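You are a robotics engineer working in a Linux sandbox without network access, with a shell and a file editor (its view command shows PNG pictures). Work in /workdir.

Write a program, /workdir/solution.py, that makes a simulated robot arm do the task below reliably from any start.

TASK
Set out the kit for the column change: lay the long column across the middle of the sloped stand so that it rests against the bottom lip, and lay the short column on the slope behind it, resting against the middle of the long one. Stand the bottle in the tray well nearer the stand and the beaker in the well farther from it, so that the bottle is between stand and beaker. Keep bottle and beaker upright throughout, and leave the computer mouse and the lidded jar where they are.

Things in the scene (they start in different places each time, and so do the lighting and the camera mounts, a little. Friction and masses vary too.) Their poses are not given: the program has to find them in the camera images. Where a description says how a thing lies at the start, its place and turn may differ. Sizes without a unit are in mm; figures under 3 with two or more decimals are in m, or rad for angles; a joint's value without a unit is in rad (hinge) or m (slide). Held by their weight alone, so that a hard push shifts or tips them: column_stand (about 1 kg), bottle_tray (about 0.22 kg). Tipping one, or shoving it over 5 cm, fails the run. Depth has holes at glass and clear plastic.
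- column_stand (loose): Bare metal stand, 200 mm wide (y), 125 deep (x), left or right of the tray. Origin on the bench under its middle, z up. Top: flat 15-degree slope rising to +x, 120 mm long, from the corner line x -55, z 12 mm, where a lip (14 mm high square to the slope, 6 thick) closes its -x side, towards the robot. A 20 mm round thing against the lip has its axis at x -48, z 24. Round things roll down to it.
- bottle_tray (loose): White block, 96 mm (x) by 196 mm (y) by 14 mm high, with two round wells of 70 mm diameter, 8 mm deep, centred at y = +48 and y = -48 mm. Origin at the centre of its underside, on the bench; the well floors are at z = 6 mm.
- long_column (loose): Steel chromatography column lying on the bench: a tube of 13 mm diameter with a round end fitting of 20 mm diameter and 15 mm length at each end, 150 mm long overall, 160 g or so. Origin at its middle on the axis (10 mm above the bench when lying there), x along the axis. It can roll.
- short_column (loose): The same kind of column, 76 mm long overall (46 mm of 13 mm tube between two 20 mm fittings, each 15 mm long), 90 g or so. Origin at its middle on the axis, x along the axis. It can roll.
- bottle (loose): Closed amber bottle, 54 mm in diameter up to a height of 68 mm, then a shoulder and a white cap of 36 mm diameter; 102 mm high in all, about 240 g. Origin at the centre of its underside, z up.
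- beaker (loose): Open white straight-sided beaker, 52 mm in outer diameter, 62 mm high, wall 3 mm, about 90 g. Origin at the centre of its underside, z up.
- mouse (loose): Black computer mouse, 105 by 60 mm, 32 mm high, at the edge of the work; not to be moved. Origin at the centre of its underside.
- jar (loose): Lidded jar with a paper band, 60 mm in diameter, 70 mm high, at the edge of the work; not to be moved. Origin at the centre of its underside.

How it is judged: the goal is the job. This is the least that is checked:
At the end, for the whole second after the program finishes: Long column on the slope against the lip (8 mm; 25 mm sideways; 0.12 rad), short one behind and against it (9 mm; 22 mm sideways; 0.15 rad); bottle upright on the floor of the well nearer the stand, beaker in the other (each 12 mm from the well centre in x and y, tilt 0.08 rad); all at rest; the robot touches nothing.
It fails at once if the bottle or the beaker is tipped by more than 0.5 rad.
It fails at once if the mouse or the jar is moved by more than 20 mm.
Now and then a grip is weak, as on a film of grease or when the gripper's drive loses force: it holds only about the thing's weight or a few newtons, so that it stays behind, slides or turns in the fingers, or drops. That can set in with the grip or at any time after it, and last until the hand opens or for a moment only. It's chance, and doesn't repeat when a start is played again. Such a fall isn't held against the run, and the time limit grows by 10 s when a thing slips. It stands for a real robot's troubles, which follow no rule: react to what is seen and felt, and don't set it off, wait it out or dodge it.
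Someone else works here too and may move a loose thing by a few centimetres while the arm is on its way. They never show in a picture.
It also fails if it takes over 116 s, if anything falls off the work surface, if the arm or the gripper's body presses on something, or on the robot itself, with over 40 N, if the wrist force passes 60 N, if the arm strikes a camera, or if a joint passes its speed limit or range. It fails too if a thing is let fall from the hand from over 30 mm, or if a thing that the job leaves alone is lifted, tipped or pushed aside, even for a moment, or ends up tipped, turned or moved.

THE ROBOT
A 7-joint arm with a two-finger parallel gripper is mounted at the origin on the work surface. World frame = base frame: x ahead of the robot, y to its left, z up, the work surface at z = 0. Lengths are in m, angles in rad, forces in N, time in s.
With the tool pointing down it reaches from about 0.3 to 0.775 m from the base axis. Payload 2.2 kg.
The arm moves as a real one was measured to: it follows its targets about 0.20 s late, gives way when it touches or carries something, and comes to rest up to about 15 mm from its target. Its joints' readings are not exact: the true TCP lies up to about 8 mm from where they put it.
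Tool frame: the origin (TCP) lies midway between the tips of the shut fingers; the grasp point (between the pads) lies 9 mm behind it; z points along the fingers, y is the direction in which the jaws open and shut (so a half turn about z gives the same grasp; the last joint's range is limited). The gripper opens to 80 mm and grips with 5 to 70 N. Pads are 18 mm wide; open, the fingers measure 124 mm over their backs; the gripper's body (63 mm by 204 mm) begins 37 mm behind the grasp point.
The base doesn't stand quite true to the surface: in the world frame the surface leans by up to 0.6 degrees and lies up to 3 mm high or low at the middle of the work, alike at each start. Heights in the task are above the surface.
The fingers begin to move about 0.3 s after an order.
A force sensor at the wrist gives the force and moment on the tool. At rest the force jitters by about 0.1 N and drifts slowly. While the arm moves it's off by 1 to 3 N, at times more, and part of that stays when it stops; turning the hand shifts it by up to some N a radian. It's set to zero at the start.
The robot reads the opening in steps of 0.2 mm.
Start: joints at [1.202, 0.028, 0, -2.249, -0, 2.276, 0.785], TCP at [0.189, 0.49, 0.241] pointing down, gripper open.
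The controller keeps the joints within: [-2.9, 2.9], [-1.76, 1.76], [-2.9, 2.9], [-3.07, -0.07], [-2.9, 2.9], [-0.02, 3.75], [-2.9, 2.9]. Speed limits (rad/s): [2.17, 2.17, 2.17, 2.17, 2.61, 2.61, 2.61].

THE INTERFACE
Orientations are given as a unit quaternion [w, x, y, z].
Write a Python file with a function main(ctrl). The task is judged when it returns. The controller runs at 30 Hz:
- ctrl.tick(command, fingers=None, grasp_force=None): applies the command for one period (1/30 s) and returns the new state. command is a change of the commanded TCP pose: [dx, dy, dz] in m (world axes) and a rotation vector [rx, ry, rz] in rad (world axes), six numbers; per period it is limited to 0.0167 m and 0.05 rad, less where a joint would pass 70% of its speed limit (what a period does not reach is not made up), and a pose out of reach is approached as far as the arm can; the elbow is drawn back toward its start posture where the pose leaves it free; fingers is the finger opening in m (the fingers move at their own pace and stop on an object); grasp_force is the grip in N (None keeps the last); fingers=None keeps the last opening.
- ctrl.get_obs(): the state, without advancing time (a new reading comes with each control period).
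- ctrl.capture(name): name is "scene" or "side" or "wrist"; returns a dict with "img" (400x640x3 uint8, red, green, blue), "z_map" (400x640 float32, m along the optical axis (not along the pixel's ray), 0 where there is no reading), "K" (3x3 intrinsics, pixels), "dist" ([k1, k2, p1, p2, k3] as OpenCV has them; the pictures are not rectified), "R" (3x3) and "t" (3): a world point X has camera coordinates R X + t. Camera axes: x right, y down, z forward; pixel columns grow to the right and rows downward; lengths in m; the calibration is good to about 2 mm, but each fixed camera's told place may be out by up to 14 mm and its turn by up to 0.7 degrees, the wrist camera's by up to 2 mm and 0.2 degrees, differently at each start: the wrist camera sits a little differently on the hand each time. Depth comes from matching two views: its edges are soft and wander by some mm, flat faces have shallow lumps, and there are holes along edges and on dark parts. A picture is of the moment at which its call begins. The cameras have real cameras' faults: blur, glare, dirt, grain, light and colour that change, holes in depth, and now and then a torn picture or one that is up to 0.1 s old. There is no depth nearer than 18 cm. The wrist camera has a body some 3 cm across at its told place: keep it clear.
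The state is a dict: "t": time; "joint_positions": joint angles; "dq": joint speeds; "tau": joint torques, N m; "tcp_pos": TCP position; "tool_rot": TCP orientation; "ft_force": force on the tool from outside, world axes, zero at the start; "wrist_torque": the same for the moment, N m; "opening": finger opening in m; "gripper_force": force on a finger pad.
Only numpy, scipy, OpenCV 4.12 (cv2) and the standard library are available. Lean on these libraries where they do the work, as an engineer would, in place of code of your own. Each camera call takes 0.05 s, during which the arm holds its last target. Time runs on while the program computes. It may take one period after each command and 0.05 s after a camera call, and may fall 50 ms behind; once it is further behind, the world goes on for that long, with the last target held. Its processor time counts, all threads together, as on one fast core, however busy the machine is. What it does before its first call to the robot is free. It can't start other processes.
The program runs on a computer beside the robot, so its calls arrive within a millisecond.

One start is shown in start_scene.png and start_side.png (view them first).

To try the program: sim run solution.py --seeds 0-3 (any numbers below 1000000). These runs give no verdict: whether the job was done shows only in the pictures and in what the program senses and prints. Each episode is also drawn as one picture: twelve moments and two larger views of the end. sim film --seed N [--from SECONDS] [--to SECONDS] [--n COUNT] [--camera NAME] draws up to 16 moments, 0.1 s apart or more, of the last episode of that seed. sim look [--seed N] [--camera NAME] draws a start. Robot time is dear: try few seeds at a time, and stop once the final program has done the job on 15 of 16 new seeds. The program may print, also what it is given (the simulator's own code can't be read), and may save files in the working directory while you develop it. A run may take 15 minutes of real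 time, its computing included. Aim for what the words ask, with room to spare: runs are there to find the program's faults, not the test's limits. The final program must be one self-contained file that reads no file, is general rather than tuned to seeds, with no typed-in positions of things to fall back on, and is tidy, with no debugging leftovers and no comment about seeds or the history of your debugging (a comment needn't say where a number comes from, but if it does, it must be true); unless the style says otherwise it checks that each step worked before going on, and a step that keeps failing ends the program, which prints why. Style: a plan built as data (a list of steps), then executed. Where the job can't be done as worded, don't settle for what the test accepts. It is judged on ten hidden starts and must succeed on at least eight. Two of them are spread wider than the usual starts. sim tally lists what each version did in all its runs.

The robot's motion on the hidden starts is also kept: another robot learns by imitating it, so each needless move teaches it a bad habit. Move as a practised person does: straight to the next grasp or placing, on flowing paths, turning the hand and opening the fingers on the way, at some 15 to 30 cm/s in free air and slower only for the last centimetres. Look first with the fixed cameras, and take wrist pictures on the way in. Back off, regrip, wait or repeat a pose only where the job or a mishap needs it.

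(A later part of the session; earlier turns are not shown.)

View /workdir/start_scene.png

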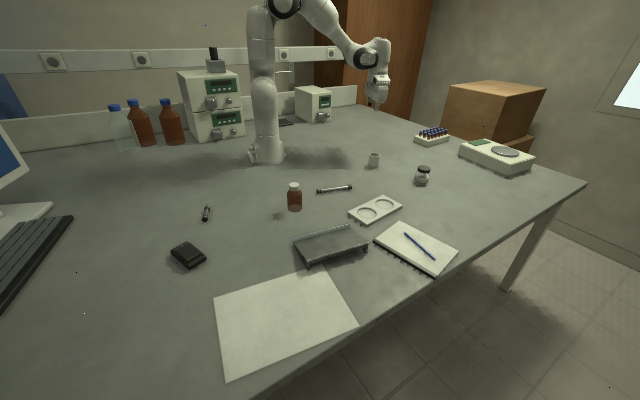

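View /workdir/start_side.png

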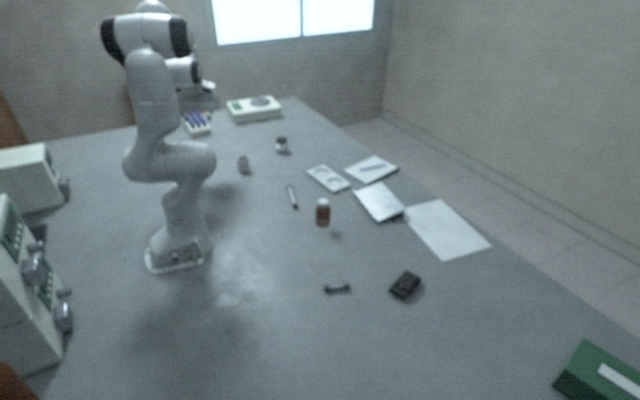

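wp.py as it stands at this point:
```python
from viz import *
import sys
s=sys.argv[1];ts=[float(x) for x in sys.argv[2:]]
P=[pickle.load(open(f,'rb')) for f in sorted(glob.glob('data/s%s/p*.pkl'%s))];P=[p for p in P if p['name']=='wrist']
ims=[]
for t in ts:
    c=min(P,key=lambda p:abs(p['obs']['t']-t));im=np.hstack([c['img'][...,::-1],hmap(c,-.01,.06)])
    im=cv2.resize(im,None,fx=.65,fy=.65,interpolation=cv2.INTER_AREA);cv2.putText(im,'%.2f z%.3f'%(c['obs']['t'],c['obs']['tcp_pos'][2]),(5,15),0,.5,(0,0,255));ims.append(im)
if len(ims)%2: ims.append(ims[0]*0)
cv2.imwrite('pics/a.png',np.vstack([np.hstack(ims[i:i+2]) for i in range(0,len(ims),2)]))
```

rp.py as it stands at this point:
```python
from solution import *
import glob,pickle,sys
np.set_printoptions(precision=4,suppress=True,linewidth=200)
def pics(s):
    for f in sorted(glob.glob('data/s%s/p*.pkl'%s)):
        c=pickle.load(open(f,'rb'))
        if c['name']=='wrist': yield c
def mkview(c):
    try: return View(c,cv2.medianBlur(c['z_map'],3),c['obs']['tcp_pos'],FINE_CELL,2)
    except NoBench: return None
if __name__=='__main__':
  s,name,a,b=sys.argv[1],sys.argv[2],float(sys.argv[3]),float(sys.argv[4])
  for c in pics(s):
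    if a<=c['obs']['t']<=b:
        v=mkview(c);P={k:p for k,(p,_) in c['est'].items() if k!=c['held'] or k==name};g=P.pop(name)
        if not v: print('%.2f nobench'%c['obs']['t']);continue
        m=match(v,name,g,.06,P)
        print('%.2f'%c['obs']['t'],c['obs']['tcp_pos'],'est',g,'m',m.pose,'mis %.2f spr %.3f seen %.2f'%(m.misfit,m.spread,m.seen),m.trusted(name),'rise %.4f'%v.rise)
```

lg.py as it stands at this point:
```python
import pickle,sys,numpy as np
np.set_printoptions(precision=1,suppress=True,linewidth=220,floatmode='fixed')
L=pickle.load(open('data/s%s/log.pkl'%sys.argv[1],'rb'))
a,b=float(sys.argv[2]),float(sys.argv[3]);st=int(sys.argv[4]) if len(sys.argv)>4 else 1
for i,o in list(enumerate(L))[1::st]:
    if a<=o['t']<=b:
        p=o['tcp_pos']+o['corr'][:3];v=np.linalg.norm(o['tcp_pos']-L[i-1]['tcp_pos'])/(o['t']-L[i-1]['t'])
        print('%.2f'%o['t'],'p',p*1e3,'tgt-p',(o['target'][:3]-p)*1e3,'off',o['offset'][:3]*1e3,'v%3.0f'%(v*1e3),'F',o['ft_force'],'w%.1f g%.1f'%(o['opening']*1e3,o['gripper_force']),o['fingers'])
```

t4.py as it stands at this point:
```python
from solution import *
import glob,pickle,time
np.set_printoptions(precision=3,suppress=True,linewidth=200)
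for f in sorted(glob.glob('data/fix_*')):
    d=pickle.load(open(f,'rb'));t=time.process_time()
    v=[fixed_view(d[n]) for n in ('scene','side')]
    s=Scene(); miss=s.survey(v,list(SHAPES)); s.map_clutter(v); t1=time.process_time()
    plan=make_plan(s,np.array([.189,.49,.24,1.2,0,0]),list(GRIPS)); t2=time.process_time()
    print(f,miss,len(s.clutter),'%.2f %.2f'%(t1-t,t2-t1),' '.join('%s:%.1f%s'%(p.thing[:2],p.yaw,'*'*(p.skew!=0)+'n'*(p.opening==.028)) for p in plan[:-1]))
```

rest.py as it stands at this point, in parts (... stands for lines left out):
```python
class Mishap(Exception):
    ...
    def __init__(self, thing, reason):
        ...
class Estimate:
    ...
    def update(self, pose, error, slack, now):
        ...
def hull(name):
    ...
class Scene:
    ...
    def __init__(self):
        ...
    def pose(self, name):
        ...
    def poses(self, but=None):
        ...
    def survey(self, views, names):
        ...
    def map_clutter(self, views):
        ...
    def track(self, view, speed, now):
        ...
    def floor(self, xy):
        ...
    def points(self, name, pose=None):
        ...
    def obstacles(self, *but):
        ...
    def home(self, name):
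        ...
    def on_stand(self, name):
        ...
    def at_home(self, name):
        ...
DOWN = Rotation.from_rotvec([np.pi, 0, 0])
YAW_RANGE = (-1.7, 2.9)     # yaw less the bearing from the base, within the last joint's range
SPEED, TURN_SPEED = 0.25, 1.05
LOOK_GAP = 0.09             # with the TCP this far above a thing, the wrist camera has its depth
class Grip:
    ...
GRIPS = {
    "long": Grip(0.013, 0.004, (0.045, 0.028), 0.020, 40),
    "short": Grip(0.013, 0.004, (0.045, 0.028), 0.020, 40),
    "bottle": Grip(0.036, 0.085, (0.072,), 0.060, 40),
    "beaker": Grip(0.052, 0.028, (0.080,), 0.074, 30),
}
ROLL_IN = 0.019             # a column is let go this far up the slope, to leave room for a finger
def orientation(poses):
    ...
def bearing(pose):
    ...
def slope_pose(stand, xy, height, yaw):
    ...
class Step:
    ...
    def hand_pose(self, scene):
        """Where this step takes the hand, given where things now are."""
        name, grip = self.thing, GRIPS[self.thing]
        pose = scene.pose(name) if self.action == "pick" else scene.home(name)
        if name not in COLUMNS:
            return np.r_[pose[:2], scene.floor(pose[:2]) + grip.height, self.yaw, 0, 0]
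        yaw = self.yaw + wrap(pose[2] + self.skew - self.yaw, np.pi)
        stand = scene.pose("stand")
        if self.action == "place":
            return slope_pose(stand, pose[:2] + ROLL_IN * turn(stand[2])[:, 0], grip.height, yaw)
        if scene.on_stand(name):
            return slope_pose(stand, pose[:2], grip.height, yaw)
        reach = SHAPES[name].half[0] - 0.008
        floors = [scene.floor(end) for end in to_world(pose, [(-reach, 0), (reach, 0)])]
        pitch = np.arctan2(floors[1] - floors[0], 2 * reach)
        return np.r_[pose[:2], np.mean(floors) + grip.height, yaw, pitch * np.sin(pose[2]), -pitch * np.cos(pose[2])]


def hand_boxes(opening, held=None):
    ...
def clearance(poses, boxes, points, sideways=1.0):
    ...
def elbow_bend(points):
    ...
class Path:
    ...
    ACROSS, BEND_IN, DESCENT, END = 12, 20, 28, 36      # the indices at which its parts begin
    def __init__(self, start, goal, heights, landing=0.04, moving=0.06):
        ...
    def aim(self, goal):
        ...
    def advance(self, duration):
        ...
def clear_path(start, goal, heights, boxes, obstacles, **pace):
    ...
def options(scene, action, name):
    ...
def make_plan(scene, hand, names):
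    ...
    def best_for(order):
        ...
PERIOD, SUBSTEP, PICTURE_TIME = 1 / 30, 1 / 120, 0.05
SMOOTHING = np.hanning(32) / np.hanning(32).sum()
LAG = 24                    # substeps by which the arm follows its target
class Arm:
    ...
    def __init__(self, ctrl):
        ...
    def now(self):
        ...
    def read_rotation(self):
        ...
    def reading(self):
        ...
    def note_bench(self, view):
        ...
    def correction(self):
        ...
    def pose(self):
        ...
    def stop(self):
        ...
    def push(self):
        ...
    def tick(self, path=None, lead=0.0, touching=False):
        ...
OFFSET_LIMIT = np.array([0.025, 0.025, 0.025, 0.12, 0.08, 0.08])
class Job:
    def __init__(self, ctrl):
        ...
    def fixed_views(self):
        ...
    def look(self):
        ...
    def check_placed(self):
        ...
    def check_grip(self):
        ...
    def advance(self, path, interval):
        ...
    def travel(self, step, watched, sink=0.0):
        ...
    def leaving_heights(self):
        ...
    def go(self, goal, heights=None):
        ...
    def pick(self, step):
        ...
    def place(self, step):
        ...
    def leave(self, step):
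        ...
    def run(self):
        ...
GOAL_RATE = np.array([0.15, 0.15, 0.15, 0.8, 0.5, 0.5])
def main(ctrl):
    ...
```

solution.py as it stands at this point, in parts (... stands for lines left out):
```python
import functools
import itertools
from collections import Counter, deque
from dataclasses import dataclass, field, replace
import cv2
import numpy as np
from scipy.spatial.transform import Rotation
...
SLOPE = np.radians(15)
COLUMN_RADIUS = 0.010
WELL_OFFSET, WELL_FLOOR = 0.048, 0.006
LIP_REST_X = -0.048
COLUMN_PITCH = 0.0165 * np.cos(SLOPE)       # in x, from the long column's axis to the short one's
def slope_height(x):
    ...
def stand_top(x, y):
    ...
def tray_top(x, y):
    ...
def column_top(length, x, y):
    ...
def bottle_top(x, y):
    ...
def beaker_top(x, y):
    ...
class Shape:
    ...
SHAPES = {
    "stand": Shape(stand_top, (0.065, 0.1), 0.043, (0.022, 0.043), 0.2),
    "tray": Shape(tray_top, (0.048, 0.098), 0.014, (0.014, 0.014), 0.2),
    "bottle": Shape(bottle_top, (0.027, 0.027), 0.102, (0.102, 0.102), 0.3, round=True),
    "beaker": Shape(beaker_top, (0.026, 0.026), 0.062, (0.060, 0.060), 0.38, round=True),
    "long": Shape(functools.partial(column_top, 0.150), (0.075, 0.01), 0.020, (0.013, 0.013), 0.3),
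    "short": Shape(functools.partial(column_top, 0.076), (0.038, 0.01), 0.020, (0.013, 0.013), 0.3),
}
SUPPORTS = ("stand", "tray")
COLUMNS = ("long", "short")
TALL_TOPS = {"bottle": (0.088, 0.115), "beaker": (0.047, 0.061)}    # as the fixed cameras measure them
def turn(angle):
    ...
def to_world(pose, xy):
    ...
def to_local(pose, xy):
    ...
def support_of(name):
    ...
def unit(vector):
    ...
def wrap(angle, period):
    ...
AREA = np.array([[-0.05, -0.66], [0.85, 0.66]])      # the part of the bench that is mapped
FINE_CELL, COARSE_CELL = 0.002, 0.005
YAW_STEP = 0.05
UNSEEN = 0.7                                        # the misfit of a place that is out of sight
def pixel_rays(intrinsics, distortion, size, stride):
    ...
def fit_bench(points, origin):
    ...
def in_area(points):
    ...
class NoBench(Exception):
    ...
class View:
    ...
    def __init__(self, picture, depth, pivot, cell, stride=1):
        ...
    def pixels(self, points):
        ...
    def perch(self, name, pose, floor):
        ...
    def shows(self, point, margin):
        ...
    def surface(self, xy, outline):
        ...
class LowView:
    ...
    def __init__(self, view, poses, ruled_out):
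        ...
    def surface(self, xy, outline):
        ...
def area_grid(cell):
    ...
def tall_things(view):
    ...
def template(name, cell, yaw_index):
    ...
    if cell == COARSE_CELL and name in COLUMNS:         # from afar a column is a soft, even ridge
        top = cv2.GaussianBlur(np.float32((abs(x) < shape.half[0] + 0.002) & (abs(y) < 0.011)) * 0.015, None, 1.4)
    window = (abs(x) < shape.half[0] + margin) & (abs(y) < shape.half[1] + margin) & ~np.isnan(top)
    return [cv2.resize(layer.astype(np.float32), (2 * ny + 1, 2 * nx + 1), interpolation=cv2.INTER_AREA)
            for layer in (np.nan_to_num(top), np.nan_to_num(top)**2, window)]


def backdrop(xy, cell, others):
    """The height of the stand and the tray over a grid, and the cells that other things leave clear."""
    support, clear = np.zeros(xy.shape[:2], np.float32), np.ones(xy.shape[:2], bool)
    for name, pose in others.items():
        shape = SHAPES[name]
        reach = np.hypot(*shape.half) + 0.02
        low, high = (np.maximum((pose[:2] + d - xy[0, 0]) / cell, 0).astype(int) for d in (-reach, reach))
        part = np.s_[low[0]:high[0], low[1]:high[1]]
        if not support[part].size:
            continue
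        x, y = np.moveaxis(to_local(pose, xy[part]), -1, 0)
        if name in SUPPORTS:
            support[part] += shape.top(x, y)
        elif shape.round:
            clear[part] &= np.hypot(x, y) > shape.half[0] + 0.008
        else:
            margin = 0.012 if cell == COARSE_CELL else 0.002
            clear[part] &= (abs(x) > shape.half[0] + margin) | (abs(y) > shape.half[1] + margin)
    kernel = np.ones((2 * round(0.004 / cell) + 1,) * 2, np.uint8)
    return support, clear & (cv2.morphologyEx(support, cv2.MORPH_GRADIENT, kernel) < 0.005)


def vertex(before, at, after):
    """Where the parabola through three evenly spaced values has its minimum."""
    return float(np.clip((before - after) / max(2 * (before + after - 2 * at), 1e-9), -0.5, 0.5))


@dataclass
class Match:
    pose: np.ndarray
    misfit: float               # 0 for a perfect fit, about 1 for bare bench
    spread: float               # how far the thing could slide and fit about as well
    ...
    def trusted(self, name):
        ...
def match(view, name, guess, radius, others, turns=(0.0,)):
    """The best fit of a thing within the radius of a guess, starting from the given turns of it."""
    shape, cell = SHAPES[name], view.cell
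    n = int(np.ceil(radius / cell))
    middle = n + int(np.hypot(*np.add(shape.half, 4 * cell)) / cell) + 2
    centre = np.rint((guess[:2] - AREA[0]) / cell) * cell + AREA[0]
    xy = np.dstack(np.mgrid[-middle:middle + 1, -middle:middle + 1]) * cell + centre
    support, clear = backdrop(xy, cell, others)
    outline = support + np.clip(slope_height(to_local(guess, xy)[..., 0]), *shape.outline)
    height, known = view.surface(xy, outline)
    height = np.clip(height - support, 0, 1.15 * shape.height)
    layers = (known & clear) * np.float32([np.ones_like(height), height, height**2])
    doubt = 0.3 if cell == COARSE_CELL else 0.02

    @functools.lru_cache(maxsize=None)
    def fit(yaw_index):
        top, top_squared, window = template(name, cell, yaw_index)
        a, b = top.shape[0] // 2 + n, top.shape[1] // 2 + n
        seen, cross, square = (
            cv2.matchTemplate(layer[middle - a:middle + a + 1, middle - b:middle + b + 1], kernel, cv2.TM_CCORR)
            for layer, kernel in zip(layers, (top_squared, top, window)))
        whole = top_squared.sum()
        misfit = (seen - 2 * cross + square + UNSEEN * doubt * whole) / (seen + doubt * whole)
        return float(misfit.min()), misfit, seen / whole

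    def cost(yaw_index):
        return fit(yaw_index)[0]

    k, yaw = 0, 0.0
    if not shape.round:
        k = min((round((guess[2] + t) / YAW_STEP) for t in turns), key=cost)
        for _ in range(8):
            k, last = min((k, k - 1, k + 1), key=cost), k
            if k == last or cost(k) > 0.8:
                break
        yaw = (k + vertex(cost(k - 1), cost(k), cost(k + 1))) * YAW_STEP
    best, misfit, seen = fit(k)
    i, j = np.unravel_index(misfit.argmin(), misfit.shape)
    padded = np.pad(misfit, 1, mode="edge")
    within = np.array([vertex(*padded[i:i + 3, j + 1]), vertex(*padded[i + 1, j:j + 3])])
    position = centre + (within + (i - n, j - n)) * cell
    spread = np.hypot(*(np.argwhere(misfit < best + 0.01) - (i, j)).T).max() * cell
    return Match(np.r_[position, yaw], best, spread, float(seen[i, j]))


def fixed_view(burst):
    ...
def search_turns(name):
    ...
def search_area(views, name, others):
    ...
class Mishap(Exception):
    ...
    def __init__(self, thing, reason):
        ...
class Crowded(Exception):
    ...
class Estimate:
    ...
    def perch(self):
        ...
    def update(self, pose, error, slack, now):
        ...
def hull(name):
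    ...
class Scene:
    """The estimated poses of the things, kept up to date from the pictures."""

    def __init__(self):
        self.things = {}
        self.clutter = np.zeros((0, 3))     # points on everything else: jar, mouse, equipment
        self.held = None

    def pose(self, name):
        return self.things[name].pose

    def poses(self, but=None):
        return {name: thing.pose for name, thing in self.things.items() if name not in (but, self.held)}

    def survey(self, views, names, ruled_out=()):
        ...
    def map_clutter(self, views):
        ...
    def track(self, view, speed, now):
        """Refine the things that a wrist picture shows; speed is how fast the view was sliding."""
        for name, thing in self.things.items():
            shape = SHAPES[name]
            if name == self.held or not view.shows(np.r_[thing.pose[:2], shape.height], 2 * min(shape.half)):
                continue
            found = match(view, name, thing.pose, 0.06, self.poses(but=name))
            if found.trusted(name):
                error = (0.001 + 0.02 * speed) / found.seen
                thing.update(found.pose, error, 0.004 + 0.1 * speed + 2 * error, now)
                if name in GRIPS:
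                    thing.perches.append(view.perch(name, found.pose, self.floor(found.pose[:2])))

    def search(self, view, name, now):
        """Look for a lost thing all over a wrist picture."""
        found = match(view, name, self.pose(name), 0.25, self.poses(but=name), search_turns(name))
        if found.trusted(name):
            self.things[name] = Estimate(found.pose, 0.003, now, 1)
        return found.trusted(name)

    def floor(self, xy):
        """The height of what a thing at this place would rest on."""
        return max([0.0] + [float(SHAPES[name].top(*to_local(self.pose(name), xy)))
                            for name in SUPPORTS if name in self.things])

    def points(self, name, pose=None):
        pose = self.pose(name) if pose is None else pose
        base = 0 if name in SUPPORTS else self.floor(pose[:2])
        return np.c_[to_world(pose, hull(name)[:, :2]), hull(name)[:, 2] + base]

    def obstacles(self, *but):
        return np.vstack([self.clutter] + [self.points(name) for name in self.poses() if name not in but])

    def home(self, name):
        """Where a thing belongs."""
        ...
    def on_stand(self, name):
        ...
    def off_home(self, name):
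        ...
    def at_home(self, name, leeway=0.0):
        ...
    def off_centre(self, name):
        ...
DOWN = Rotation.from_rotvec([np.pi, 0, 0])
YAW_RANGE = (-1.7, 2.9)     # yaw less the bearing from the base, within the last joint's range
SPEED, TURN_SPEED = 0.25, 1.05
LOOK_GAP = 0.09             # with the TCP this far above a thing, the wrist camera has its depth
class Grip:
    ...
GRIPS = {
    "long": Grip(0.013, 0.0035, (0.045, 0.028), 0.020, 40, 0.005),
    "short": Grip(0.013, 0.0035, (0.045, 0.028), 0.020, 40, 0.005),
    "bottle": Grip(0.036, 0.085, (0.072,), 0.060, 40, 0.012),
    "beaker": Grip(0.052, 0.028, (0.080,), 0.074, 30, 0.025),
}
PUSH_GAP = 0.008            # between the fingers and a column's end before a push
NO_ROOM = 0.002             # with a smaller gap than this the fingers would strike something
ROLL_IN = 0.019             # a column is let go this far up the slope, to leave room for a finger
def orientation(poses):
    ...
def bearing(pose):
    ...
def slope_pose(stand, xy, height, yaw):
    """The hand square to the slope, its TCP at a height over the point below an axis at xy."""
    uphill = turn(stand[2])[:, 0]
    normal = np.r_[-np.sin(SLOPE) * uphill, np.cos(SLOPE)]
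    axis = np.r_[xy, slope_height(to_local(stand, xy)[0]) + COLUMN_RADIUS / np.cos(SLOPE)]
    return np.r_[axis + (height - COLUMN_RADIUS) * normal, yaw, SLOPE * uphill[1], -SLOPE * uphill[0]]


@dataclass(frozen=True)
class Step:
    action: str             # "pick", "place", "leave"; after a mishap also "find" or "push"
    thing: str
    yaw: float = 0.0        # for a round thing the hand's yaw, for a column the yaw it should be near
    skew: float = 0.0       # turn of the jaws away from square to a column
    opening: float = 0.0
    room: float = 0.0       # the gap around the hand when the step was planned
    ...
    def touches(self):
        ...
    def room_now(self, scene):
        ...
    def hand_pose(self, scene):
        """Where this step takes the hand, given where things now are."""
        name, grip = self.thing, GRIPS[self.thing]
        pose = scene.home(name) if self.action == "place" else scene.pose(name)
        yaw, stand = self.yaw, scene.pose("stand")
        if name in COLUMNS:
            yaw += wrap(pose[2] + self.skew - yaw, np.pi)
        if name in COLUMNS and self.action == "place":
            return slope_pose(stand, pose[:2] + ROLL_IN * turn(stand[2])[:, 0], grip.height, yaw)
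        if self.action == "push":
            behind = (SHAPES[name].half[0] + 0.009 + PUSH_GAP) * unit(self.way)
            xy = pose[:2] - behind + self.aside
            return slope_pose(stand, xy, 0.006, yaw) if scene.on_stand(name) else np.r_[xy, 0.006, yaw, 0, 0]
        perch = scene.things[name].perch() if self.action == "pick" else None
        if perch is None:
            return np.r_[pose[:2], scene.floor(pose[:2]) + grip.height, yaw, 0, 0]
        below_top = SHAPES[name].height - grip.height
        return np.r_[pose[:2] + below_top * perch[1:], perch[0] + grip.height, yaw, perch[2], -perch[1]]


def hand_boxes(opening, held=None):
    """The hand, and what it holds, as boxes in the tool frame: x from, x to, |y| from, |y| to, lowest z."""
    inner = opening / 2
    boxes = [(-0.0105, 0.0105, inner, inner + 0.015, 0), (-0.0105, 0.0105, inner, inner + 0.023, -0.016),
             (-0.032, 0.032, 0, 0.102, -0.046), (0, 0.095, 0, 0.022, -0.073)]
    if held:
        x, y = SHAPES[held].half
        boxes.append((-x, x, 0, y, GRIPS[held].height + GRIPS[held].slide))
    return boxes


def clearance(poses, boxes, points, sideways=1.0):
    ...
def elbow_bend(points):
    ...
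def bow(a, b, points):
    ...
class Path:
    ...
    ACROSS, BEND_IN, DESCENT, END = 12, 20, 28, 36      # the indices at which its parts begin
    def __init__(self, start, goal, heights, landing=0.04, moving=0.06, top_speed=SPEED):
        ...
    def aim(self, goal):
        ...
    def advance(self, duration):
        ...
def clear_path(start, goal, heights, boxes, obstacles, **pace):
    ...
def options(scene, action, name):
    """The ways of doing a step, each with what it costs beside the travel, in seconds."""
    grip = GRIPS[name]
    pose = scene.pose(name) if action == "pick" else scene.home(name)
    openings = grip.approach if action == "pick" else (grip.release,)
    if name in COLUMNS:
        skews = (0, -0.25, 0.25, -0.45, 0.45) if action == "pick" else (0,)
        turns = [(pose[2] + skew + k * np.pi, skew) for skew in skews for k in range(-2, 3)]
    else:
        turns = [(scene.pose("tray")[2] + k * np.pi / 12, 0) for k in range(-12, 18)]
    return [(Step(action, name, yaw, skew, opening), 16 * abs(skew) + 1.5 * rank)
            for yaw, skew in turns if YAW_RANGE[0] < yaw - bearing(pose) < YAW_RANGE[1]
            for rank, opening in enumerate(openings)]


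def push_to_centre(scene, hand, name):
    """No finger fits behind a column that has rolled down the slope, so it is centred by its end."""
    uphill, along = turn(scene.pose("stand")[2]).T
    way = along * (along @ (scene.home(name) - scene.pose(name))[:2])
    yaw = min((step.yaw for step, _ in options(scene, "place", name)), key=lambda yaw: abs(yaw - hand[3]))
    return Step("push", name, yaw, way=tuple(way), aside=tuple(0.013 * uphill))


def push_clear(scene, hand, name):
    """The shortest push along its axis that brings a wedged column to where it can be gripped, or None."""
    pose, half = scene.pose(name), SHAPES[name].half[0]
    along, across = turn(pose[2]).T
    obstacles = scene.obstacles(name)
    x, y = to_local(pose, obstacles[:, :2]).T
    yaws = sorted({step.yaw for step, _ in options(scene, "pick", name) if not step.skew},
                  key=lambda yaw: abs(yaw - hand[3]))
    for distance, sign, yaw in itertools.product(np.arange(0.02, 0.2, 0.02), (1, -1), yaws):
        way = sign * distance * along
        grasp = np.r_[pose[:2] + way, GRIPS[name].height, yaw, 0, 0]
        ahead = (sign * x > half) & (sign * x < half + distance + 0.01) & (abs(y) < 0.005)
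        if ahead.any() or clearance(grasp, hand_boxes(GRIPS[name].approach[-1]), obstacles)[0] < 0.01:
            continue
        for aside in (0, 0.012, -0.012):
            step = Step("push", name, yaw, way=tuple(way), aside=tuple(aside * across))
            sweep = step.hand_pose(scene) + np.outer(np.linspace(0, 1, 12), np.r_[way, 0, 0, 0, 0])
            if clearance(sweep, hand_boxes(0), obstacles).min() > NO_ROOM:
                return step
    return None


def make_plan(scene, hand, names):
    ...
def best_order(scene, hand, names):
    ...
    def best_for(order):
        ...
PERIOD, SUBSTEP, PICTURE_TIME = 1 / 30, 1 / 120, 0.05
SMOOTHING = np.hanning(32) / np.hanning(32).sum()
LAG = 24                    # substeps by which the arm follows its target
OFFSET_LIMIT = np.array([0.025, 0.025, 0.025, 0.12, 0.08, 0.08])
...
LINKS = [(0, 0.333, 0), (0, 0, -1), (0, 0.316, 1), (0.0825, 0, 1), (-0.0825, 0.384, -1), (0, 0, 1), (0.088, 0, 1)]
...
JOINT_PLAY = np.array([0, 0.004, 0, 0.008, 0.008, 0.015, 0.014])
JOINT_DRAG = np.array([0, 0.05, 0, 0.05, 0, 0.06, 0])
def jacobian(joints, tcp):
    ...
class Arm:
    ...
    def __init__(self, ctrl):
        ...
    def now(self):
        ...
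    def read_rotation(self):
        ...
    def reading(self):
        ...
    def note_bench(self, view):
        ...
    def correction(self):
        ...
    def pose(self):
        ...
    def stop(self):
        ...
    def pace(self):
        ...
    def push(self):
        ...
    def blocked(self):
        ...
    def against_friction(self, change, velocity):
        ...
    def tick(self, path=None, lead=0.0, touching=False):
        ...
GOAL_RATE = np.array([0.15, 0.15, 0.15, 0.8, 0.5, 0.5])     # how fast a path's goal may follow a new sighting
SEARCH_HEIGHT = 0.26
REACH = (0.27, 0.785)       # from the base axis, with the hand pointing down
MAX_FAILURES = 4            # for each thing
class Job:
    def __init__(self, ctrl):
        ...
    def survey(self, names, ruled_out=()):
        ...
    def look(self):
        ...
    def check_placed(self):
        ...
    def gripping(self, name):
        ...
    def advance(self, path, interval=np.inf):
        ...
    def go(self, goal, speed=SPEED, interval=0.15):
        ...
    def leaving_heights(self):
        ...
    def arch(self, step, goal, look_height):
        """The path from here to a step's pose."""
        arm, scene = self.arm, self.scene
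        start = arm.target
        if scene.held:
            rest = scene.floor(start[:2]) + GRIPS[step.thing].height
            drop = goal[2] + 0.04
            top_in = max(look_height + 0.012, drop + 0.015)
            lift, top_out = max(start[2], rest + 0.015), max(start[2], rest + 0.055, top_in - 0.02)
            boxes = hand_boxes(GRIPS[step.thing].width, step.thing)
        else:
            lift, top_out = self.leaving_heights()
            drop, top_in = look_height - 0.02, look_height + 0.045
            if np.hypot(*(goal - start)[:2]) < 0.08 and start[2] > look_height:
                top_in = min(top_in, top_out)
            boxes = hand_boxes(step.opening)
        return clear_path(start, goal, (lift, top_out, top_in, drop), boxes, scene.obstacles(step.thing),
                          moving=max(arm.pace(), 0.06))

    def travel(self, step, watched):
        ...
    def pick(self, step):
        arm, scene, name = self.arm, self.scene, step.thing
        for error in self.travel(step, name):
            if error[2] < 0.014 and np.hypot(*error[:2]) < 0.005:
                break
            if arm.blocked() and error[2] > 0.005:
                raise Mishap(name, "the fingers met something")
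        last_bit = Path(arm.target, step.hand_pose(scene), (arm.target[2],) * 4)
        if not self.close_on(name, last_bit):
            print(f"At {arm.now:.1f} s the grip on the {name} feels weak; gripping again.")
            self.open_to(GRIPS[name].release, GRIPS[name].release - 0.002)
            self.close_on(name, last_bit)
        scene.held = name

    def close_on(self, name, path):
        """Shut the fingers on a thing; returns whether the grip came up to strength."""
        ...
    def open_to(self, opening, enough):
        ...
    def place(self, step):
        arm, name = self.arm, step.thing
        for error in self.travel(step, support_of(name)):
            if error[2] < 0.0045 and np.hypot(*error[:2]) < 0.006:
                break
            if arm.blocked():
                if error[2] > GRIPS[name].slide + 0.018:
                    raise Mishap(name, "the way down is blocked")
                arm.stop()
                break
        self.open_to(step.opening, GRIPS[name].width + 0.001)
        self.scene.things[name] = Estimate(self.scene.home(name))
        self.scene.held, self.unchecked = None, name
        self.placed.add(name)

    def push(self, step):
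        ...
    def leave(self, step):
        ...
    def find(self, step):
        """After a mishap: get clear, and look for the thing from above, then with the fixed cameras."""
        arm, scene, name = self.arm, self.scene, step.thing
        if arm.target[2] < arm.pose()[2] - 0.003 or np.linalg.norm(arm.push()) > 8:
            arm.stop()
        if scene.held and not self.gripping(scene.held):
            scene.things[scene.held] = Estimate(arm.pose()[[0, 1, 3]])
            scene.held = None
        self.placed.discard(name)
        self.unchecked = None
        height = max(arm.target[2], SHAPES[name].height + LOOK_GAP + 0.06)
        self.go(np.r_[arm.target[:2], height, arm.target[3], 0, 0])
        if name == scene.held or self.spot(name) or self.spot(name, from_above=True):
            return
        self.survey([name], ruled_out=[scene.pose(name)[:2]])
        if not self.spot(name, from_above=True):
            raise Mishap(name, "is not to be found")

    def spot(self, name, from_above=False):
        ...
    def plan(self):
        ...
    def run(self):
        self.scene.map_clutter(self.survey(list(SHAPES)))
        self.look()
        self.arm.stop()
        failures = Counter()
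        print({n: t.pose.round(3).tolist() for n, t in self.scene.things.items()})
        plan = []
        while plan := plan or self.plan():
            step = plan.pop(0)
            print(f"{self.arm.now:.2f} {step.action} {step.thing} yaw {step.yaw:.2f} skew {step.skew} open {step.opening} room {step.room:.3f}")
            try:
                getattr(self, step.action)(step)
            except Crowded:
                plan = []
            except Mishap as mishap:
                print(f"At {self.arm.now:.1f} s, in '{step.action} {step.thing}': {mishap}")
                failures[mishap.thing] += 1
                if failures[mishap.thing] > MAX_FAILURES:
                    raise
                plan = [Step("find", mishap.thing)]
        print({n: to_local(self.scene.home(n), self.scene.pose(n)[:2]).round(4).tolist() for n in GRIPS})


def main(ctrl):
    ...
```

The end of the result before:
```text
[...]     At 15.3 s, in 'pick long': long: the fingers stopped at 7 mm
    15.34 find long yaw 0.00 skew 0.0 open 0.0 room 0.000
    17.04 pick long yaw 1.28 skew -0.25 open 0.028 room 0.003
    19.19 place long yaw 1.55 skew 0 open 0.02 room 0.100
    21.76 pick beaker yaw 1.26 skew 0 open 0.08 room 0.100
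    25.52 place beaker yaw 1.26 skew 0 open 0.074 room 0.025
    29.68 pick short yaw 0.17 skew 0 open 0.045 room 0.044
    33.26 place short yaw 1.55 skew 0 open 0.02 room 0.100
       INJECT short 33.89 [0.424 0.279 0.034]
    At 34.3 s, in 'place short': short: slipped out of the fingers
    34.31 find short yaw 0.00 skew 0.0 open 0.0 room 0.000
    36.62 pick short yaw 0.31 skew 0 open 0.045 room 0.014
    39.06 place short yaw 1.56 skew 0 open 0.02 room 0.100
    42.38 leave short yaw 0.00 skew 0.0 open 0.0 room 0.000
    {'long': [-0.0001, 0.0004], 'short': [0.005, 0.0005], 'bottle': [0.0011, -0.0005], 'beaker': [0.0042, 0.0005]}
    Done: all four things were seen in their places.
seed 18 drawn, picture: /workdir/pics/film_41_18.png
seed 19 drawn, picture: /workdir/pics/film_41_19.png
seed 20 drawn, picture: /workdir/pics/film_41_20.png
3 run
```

```bash
cd /workdir; python3 wp.py 18 8.1 13.2; cp pics/a.png pics/b.png; python3 wp.py 19 23.3 23.9 25.5 26; python3 -c "
import cv2,numpy as np
cv2.imwrite('pics/a.png',np.vstack([cv2.imread('pics/b.png'),cv2.imread('pics/a.png')]))"; python3 rp.py 19 short 22.6 26; python3 rp.py 18 long 7.5 8.3;  python3 rp.py 18 stand 7.5 8.3; python3 rp.py 20 long 12 12.5;  python3 rp.py 20 stand 12 12.5; python3 lg.py 18 9.6 11.2 2
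```

View /workdir/pics/a.png

```text
22.64 [ 0.5847 -0.0509  0.1403] est [ 0.5792 -0.0495  1.2472] m [ 0.5619 -0.1075  1.1877] mis 0.37 spr 0.000 seen 0.08 False rise -0.0041
22.86 [ 0.5976 -0.057   0.1289] est [ 0.5792 -0.0495  1.2472] m [ 0.5872 -0.0137  1.3265] mis 0.61 spr 0.000 seen 0.02 False rise -0.0046
23.07 [ 0.5752 -0.0522  0.1356] est [ 0.5792 -0.0495  1.2472] m [ 0.5874 -0.0137  1.3233] mis 0.63 spr 0.000 seen 0.02 False rise -0.0039
23.26 [ 0.572  -0.0495  0.1638] est [ 0.5792 -0.0495  1.2472] m [ 0.5839 -0.0139  1.2387] mis 0.61 spr 0.000 seen 0.04 False rise -0.0035
23.38 [ 0.5737 -0.0484  0.1724] est [ 0.5792 -0.0495  1.2472] m [ 0.5795 -0.008   1.0777] mis 0.48 spr 0.000 seen 0.30 False rise -0.0036
23.69 [ 0.571  -0.0474  0.1711] est [ 0.5792 -0.0495  1.2472] m [ 0.5798 -0.0025  1.0545] mis 0.47 spr 0.000 seen 0.42 False rise -0.0036
24.01 [ 0.5732 -0.0477  0.171 ] est [ 0.6995 -0.0934  1.3564] m [ 0.7084 -0.05    1.3724] mis 0.33 spr 0.000 seen 0.53 False rise -0.0036
24.36 [ 0.5777 -0.0488  0.1729] est [ 0.6995 -0.0934  1.3564] m [ 0.6985 -0.0957  1.3753] mis 0.33 spr 0.000 seen 0.42 False rise -0.0036
24.57 [ 0.5793 -0.0491  0.174 ] est [ 0.6995 -0.0934  1.3564] m [ 0.6914 -0.1294  1.3748] mis 0.36 spr 0.000 seen 0.45 False rise -0.0037
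24.76 [ 0.584  -0.0497  0.185 ] est [ 0.6995 -0.0934  1.3564] m [ 0.702  -0.0723  1.3663] mis 0.33 spr 0.006 seen 0.53 False rise -0.0038
24.94 [ 0.5866 -0.0502  0.2131] est [ 0.6995 -0.0934  1.3564] m [ 0.7015 -0.0656  1.3814] mis 0.38 spr 0.000 seen 0.45 False rise -0.0038
25.16 [ 0.585  -0.0499  0.2507] est [ 0.6995 -0.0934  1.3564] m [ 0.6903 -0.1182  1.4005] mis 0.41 spr 0.000 seen 0.38 False rise -0.0037
25.38 [ 0.5819 -0.0493  0.2668] est [ 0.6995 -0.0934  1.3564] m [ 0.7033 -0.0494  1.3754] mis 0.43 spr 0.000 seen 0.42 False rise -0.0037
25.59 [ 0.5789 -0.0491  0.2633] est [ 0.6995 -0.0934  1.3564] m [ 0.7046 -0.0455  1.3764] mis 0.38 spr 0.000 seen 0.39 False rise -0.0038
25.77 [ 0.5812 -0.0505  0.2621] est [ 0.6995 -0.0934  1.3564] m [ 0.6867 -0.1372  1.3799] mis 0.43 spr 0.000 seen 0.34 False rise -0.0038
25.96 [ 0.5998 -0.0571  0.2645] est [ 0.6995 -0.0934  1.3564] m [ 0.7059 -0.033   1.3772] mis 0.55 spr 0.002 seen 0.44 False rise -0.0040
7.56 [ 0.5911 -0.0445  0.1723] est [ 0.5853 -0.055   1.2907] m [ 0.5942 -0.0599  1.2878] mis 0.21 spr 0.000 seen 0.94 True rise -0.0043
7.88 [ 0.5899 -0.0485  0.1718] est [ 0.5908 -0.058   1.2887] m [ 0.5996 -0.0603  1.2932] mis 0.20 spr 0.000 seen 0.85 True rise -0.0043
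8.19 [ 0.5928 -0.0481  0.1733] est [ 0.5996 -0.0603  1.2933] m [ 0.5995 -0.0597  1.2933] mis 0.19 spr 0.000 seen 0.84 True rise -0.0043
7.56 [ 0.5911 -0.0445  0.1723] est [ 0.66   -0.1351 -0.1814] m [ 0.6603 -0.1357 -0.1842] mis 0.05 spr 0.002 seen 0.85 True rise -0.0043
7.88 [ 0.5899 -0.0485  0.1718] est [ 0.6602 -0.1354 -0.1831] m [ 0.66   -0.1355 -0.1825] mis 0.05 spr 0.002 seen 0.87 True rise -0.0043
8.19 [ 0.5928 -0.0481  0.1733] est [ 0.6601 -0.1355 -0.1826] m [ 0.6602 -0.1354 -0.181 ] mis 0.05 spr 0.002 seen 0.86 True rise -0.0043
12.06 [ 0.6182 -0.2073  0.1652] est [ 0.6096 -0.1674  1.4947] m [ 0.6096 -0.1678  1.4973] mis 0.08 spr 0.000 seen 0.82 True rise -0.0049
12.14 [ 0.6213 -0.208   0.17  ] est [ 0.6096 -0.1676  1.4958] m [ 0.6096 -0.1675  1.4996] mis 0.06 spr 0.002 seen 0.79 True rise -0.0050
12.46 [ 0.6213 -0.2091  0.1674] est [ 0.6096 -0.1676  1.4974] m [ 0.6099 -0.1674  1.4952] mis 0.07 spr 0.002 seen 0.74 True rise -0.0051
12.06 [ 0.6182 -0.2073  0.1652] est [ 0.6809 -0.2407  0.0097] m [ 0.6806 -0.2412  0.0102] mis 0.04 spr 0.002 seen 0.96 True rise -0.0049
12.14 [ 0.6213 -0.208   0.17  ] est [ 0.6808 -0.2409  0.0099] m [ 0.6806 -0.2413  0.0122] mis 0.04 spr 0.002 seen 0.96 True rise -0.0050
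12.46 [ 0.6213 -0.2091  0.1674] est [ 0.6807 -0.2411  0.0111] m [ 0.6808 -0.2412  0.0123] mis 0.04 spr 0.003 seen 0.97 True rise -0.0051
9.64 p [602.7 -58.5  26.9] tgt-p [ -3.1  -0.6 -16.7] off [3.6 2.0 3.8] v 60 F [ 1.2 -0.4  0.7] w44.9 g0.0 0.045
9.71 p [602.4 -58.6  23.1] tgt-p [ -2.8  -0.5 -12.8] off [3.2 1.9 3.4] v 57 F [ 0.3 -0.9 -0.1] w44.9 g0.0 0.045
9.78 p [602.1 -58.7  19.6] tgt-p [-2.5 -0.4 -9.3] off [2.8 1.8 3.0] v 51 F [-0.2  0.4  0.5] w44.9 g0.0 0.0
9.84 p [601.8 -58.8  16.7] tgt-p [-2.1 -0.3 -6.5] off [2.4 1.8 2.5] v 40 F [0.0 0.6 0.2] w44.9 g0.0 0.0
9.91 p [601.9 -58.8  15.4] tgt-p [-2.3 -0.3 -5.1] off [2.1 1.7 2.0] v 12 F [-3.7 -0.0  6.6] w44.9 g3.9 0.0
9.97 p [602.0 -58.7  15.5] tgt-p [-2.4 -0.4 -5.2] off [1.8 1.7 1.3] v  1 F [-3.0  0.3  5.0] w44.9 g2.7 0.0
10.04 p [602.2 -58.8  15.6] tgt-p [-2.6 -0.3 -5.3] off [1.4 1.6 0.5] v  6 F [ 1.7 -0.8  2.2] w43.8 g0.8 0.0
10.11 p [602.3 -58.8  15.5] tgt-p [-2.7 -0.3 -5.2] off [ 1.0  1.6 -0.3] v  7 F [0.2 0.2 0.3] w38.8 g0.0 0.0
10.18 p [601.8 -58.4  14.5] tgt-p [-2.2 -0.7 -4.2] off [ 0.7  1.5 -1.0] v 20 F [ 0.7 -0.6  0.4] w32.5 g1.1 0.0
10.24 p [603.1 -58.9  14.3] tgt-p [-3.5 -0.2 -4.1] off [ 0.3  1.5 -1.6] v 24 F [ 3.1 -1.1  1.3] w25.9 g1.5 0.0
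10.31 p [603.9 -59.3  14.3] tgt-p [-4.3  0.2 -4.0] off [-0.3  1.5 -2.2] v 11 F [ 1.9 -0.2  1.5] w20.0 g39.6 0.0
10.38 p [603.9 -59.2  14.2] tgt-p [-4.3  0.1 -4.0] off [-0.9  1.5 -2.8] v  1 F [ 0.9 -0.6  2.9] w19.6 g39.2 0.0
10.44 p [603.9 -59.2  14.2] tgt-p [-4.3  0.1 -3.9] off [-1.5  1.5 -3.4] v  1 F [ 1.3 -0.5  3.7] w19.6 g39.2 0.0
10.51 p [603.9 -59.1  14.1] tgt-p [-4.3  0.0 -3.9] off [-2.1  1.5 -4.0] v  1 F [ 1.4 -0.5  4.4] w19.6 g39.2 0.0
10.57 p [603.8 -59.1  14.1] tgt-p [-4.2  0.0 -3.9] off [-2.8  1.5 -4.5] v  0 F [ 1.2 -0.4  5.4] w19.6 g39.3 0.0
10.64 p [603.8 -59.1  14.1] tgt-p [-4.2  0.0 -3.8] off [-3.4  1.5 -5.1] v  0 F [ 0.9 -0.1  6.1] w19.6 g39.4 0.0
10.71 p [603.8 -59.1  14.0] tgt-p [-4.2  0.0 -3.8] off [-4.0  1.5 -5.6] v  1 F [1.5 0.1 6.7] w19.6 g39.4 0.0
10.78 p [603.8 -59.1  14.0] tgt-p [-4.1  0.0 -3.8] off [-4.6  1.5 -6.2] v  1 F [1.9 0.1 7.0] w19.6 g39.5 0.0
10.84 p [603.7 -59.1  14.0] tgt-p [-4.1  0.0 -3.7] off [-5.2  1.5 -6.8] v  1 F [2.0 0.2 7.4] w19.6 g39.5 0.0
10.91 p [603.7 -59.1  14.0] tgt-p [-4.1  0.0 -3.7] off [-5.8  1.5 -7.3] v  1 F [2.3 0.0 7.5] w19.6 g39.5 0.0
10.97 p [603.7 -59.2  14.0] tgt-p [-4.1  0.1 -3.7] off [-6.4  1.5 -7.9] v  1 F [2.4 0.1 7.7] w19.6 g39.6 0.0
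11.04 p [603.7 -59.1  14.0] tgt-p [-4.1  0.0 -3.7] off [-7.0  1.5 -8.4] v  1 F [2.9 0.1 7.9] w19.6 g39.6 0.0
11.11 p [603.7 -59.1  14.0] tgt-p [-4.1  0.0 -3.7] off [-7.6  1.5 -8.9] v  0 F [ 3.1 -0.0  8.3] w19.6 g39.6 0.0
11.18 p [603.7 -59.1  13.9] tgt-p [-4.1  0.0 -3.7] off [-8.2  1.5 -9.5] v  1 F [3.1 0.0 8.5] w19.6 g39.7 0.0
```

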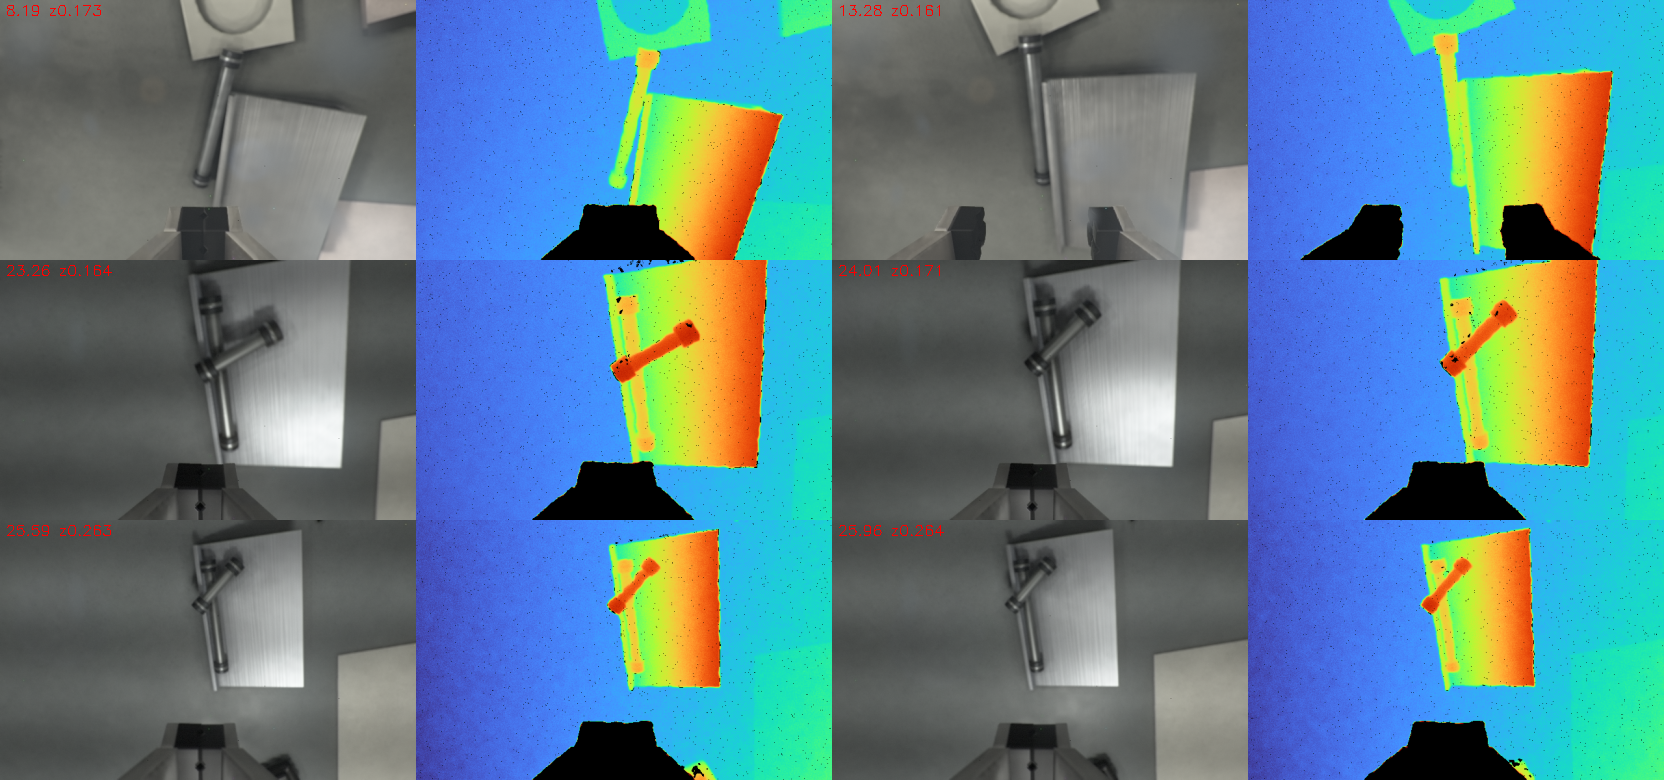

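```bash
cd /workdir; python3 - <<'E'
s=open('solution.py').read()
def rep(a,b):
    global s
    assert s.count(a)>=1,a
    s=s.replace(a,b)
def cut(a,b,new=''):
    global s
    i=s.index(a);j=s.index(b,i);s=s[:i]+new+s[j:]
cut("def backdrop(","def vertex(",'''def backdrop(xy, cell, others):
    """Over a grid: the height of the stand and the tray, and how high the other things could account for.

    The latter is 0 on open, even ground."""
    support, cover = np.zeros((2, *xy.shape[:2]), np.float32)
    for name, pose in others.items():
        shape = SHAPES[name]
        reach = np.hypot(*shape.half) + 0.02
        low, high = (np.maximum((pose[:2] + d - xy[0, 0]) / cell, 0).astype(int) for d in (-reach, reach))
        part = np.s_[low[0]:high[0], low[1]:high[1]]
        if not support[part].size:
            continue
        x, y = np.moveaxis(to_local(pose, xy[part]), -1, 0)
        if name in SUPPORTS:
            support[part] += shape.top(x, y)
        elif shape.round:
            cover[part] += shape.height * (np.hypot(x, y) < shape.half[0] + 0.008)
        else:
            margin = 0.012 if cell == COARSE_CELL else 0.002
            cover[part] += shape.height * ((abs(x) < shape.half[0] + margin) & (abs(y) < shape.half[1] + margin))
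    kernel = np.ones((2 * round(0.004 / cell) + 1,) * 2, np.uint8)
    highest = cv2.dilate(support, kernel)
    uneven = (cover > 0) | (highest - cv2.erode(support, kernel) > 0.005)
    return support, (highest + cover) * uneven


''')
rep("support, clear = backdrop(","support, cover = backdrop(")
rep('''    height = np.clip(height - support, 0, 1.15 * shape.height)
    layers = (known & clear) *''','''    known &= (cover == 0) | (height > cover + 0.006) & (name in COLUMNS and cell == FINE_CELL)
    height = np.clip(height - support, 0, 1.15 * shape.height)
    layers = known *''')
rep('''        if found.trusted(name):
            self.things[name] = Estimate(found.pose, 0.003, now, 1)
        return found.trusted(name)
''','''        if not found.trusted(name) or name in GRIPS and found.seen < 0.7:
            return False
        self.things[name] = Estimate(found.pose, 0.003, now, 1)
        return True
''')
# off-centre grasps
rep('''    opening: float = 0.0
    room''','''    along: float = 0.0      # how far from its middle a column is gripped
    opening: float = 0.0
    room''')
cut('''        if name in COLUMNS and self.action == "place":''','''        if self.action == "push":''','''        if name in COLUMNS and self.action == "place":
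            xy = pose[:2] + ROLL_IN * turn(stand[2])[:, 0] + scene.held_along * turn(yaw)[:, 0]
            return slope_pose(stand, xy, grip.height, yaw)
''')
cut("        perch = scene.things[name].perch() if","\n\ndef hand_boxes",'''        if self.action == "place":
            return np.r_[pose[:2], WELL_FLOOR + grip.height, yaw, 0, 0]
        base, slopes = scene.seat(name)
        shift = self.along * turn(pose[2])[:, 0] + (SHAPES[name].height - grip.height) * slopes
        return np.r_[pose[:2] + shift, base + slopes @ shift + grip.height, yaw, slopes[1], -slopes[0]]
''')
rep('''    def points(self, name, pose=None):
        pose = self.pose(name) if pose is None else pose
        base = 0 if name in SUPPORTS else self.floor(pose[:2])
        return np.c_[to_world(pose, hull(name)[:, :2]), hull(name)[:, 2] + base]
''','''    def seat(self, name):
        """The height at which a thing sits, and the slopes in x and y of what it sits on."""
        pose, perch = self.pose(name), self.things[name].perch()
        ground = np.tan(SLOPE) * turn(self.pose("stand")[2])[:, 0] * self.on_stand(name)
        if perch is None:
            return self.floor(pose[:2]), ground
        across = turn(pose[2])[:, 1] * (name in COLUMNS)
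        return perch[0], perch[1:] + across * (across @ ground)

    def points(self, name, pose=None):
        """Points on the top of a thing, where it is or at another pose."""
        if pose is None:
            pose, base = self.pose(name), 0 if name in SUPPORTS else self.seat(name)[0]
        else:
            base = self.floor(pose[:2])
        return np.c_[to_world(pose, hull(name)[:, :2]), hull(name)[:, 2] + base]
''')
rep('''        self.held = None

''','''        self.held = None
        self.held_along = 0.0               # where the TCP is on a held column, in the tool's x

''')
rep('''def hand_boxes(opening, held=None):''','''def hand_boxes(opening, held=None, along=0.0):''')
rep("boxes.append((-x, x, 0,","boxes.append((-x - along, x - along, 0,")
rep("hand_boxes(GRIPS[step.thing].width, step.thing)","hand_boxes(GRIPS[step.thing].width, step.thing, scene.held_along)")
rep('''        scene.held = name

''','''        scene.held = name
        scene.held_along = step.along * np.cos(arm.target[3] - scene.pose(name)[2])

''')
rep("        self.scene.held, self.unchecked = None, name\n","        self.scene.let_go()\n        self.unchecked = name\n")
rep("            scene.held = None\n","            scene.let_go()\n")
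rep('''    def pose(self, name):
        return self.things''','''    def let_go(self):
        self.held, self.held_along = None, 0.0

    def pose(self, name):
        return self.things''')
cut("    openings = grip.approach if","\n\ndef push_to_centre",'''    openings, skews, alongs = (grip.approach if action == "pick" else (grip.release,)), [0], [0]
    if name in COLUMNS and action == "pick":
        free_tube = SHAPES[name].half[0] - 0.027
        skews, alongs = (0, -0.25, 0.25, -0.45, 0.45), np.array([0, -0.5, 0.5, -1, 1]) * free_tube
    yaws = scene.pose("tray")[2] + np.arange(-12, 18) * np.pi / 12
    if name in COLUMNS:
        yaws = pose[2] + np.arange(-3, 4) * np.pi
    return [(Step(action, name, yaw + skew, skew, along, opening),
             16 * abs(skew) + (1 + 80 * abs(along)) * (along != 0) + 1.5 * openings.index(opening))
            for yaw, skew, along, opening in itertools.product(yaws, skews, alongs, openings)
            if YAW_RANGE[0] < yaw + skew - bearing(pose) < YAW_RANGE[1]]
''')
rep("for aside in (0, 0.012, -0.012):","for aside in (0, 0.012, -0.012, 0.018, -0.018):")
rep("ahead = (sign * x > half) & (sign * x < half + distance + 0.01) & (abs(y) < 0.005)","ahead = (sign * x > half) & (sign * x < half + distance + 0.01) & (abs(y) < 0.004)")
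rep("skew {step.skew} open","skew {step.skew} along {step.along:.3f} way {np.round(step.way, 3)} open")
open('solution.py','w').write(s)
E
cat > t7.py <<'E'
from rp import *
import time
for s,name,t in ((19,'short',25.5),(19,'short',24.0),(18,'long',8.19),(18,'long',13.28),(20,'long',12.46)):
    c=min(pics(s),key=lambda c:abs(c['obs']['t']-t));v=mkview(c)
    sc=Scene();sc.things={k:Estimate(p) for k,(p,_) in c['est'].items()}
    m=match(v,name,sc.pose(name),.25,sc.poses(but=name),search_turns(name));print(s,t,m)
    sc.search(v,name,0);sc.track(v,0,.1);sc.track(v,0,.2);t0=time.process_time()
    print(sc.seat(name),make_plan(sc,np.r_[c['obs']['tcp_pos'],1.4,0,0],[name])[:1],time.process_time()-t0)
    print('   push:',push_clear(sc,np.r_[c['obs']['tcp_pos'],1.4,0,0],name))
E
export OPENBLAS_NUM_THREADS=1 OPENCV_FOR_THREADS_NUM=1; python3 t7.py; python3 t4.py | cut -c1-150 | head -11
```

```text
19 25.5 Match(pose=array([ 0.5735, -0.0578,  1.6612]), misfit=0.29541918635368347, spread=np.float64(0.0), seen=0.3047681748867035)
(0.0, array([ 0., -0.])) [Step(action='pick', thing='short', yaw=np.float64(1.3564255241732235), skew=0, along=np.float64(0.0), opening=0.045, room=0.006, way=(0, 0), aside=(0, 0))] 0.007454893000000018
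   push: Step(action='push', thing='short', yaw=np.float64(1.3564255241732235), skew=0.0, along=0.0, opening=0.0, room=0.0, way=(np.float64(-0.029782574517420855), np.float64(-0.1367954613834621)), aside=(np.float64(0.01172532526143961), np.float64(-0.0025527921014932165)))
19 24.0 Match(pose=array([ 0.7181, -0.0012,  1.3276]), misfit=0.25650352239608765, spread=np.float64(0.002), seen=0.3797096610069275)
(0.0, array([ 0., -0.])) [Step(action='pick', thing='short', yaw=np.float64(1.3564255241732235), skew=0, along=np.float64(0.0), opening=0.045, room=0.006, way=(0, 0), aside=(0, 0))] 0.006743363000000002
   push: Step(action='push', thing='short', yaw=np.float64(1.3564255241732235), skew=0.0, along=0.0, opening=0.0, room=0.0, way=(np.float64(0.03403722801990955), np.float64(0.15633767015252814)), aside=(np.float64(0.01172532526143961), np.float64(-0.0025527921014932165)))
18 8.19 Match(pose=array([0.7316, 0.0903, 1.9266]), misfit=0.36986449360847473, spread=np.float64(0.0), seen=0.28052693605422974)
(np.float64(0.006894223200968465), array([0.0273, 0.0958])) [Step(action='pick', thing='long', yaw=np.float64(1.5427452261596575), skew=0.25, along=np.float64(0.048), opening=0.045, room=np.float64(0.008187402039766312), way=(0, 0), aside=(0, 0))] 0.0062750219999999635
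   push: None
18 13.28 Match(pose=array([ 0.5999, -0.0582,  1.3684]), misfit=0.23250775039196014, spread=np.float64(0.0), seen=0.857241153717041)
(np.float64(0.0070892468266589015), array([0.0204, 0.1009])) [Step(action='pick', thing='long', yaw=np.float64(1.6206509715318496), skew=0.25, along=np.float64(0.048), opening=0.045, room=np.float64(0.010096053592860699), way=(0, 0), aside=(0, 0))] 0.006789841999999879
   push: None
20 12.46 Match(pose=array([ 0.6099, -0.1674,  1.4952]), misfit=0.07262422889471054, spread=np.float64(0.002), seen=0.740074634552002)
(0.0, array([0., 0.])) [Step(action='pick', thing='long', yaw=np.float64(1.4957115213844976), skew=0, along=np.float64(0.048), opening=0.045, room=np.float64(0.00933940801769495), way=(0, 0), aside=(0, 0))] 0.007536113000000011
   push: Step(action='push', thing='long', yaw=np.float64(1.4957115213844976), skew=0.0, along=0.0, opening=0.0, room=0.0, way=(np.float64(0.00450085644060964), np.float64(0.05983094760490613)), aside=(np.float64(-0.01794928428147184), np.float64(0.001350256932182892)))
data/fix_10.pkl None 228 0.45 0.03 lo:1.6 lo:1.4 sh:1.7n sh:1.4 be:1.5 be:1.5 bo:1.5 bo:1.5
data/fix_11.pkl None 218 0.39 0.03 bo:1.4 bo:1.4 lo:1.7 lo:1.4 be:0.4 be:-1.2 sh:-0.6 sh:1.4
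data/fix_12.pkl None 196 0.38 0.03 bo:1.1 bo:1.1 lo:1.3 lo:1.4 be:1.1 be:1.1 sh:0.7 sh:1.4
data/fix_13.pkl None 207 0.40 0.03 bo:1.4 bo:1.4 lo:1.3 lo:1.5 sh:1.2 sh:1.5 be:1.4 be:1.4
data/fix_14.pkl None 225 0.40 0.02 lo:1.7 lo:1.7 be:1.1 be:1.1 sh:1.0 sh:1.7 bo:1.7 bo:1.7
data/fix_15.pkl None 225 0.41 0.03 be:1.2 be:1.5 lo:1.6 lo:1.3 bo:1.5 bo:1.5 sh:1.8 sh:1.3
data/fix_16.pkl None 207 0.40 0.03 bo:1.2 bo:1.2 lo:1.4 lo:1.5 be:1.5 be:1.5 sh:1.0 sh:1.5
data/fix_17.pkl None 219 0.40 0.03 bo:1.3 bo:1.3 lo:1.3 lo:1.5 be:0.6 be:-1.0 sh:0.0 sh:1.5
data/fix_18.pkl None 202 0.39 0.03 lo:1.9 lo:1.4 sh:1.8 sh:1.4 bo:1.3 bo:1.3 be:1.3 be:1.3
data/fix_19.pkl None 226 0.38 0.03 be:0.8 be:0.8 lo:1.5 lo:1.4 sh:1.1n sh:1.4 bo:1.3 bo:1.3
data/fix_20.pkl None 232 0.39 0.03 bo:1.3 bo:1.3 lo:1.4 lo:1.6 be:1.5 be:1.5 sh:0.2 sh:1.6
```

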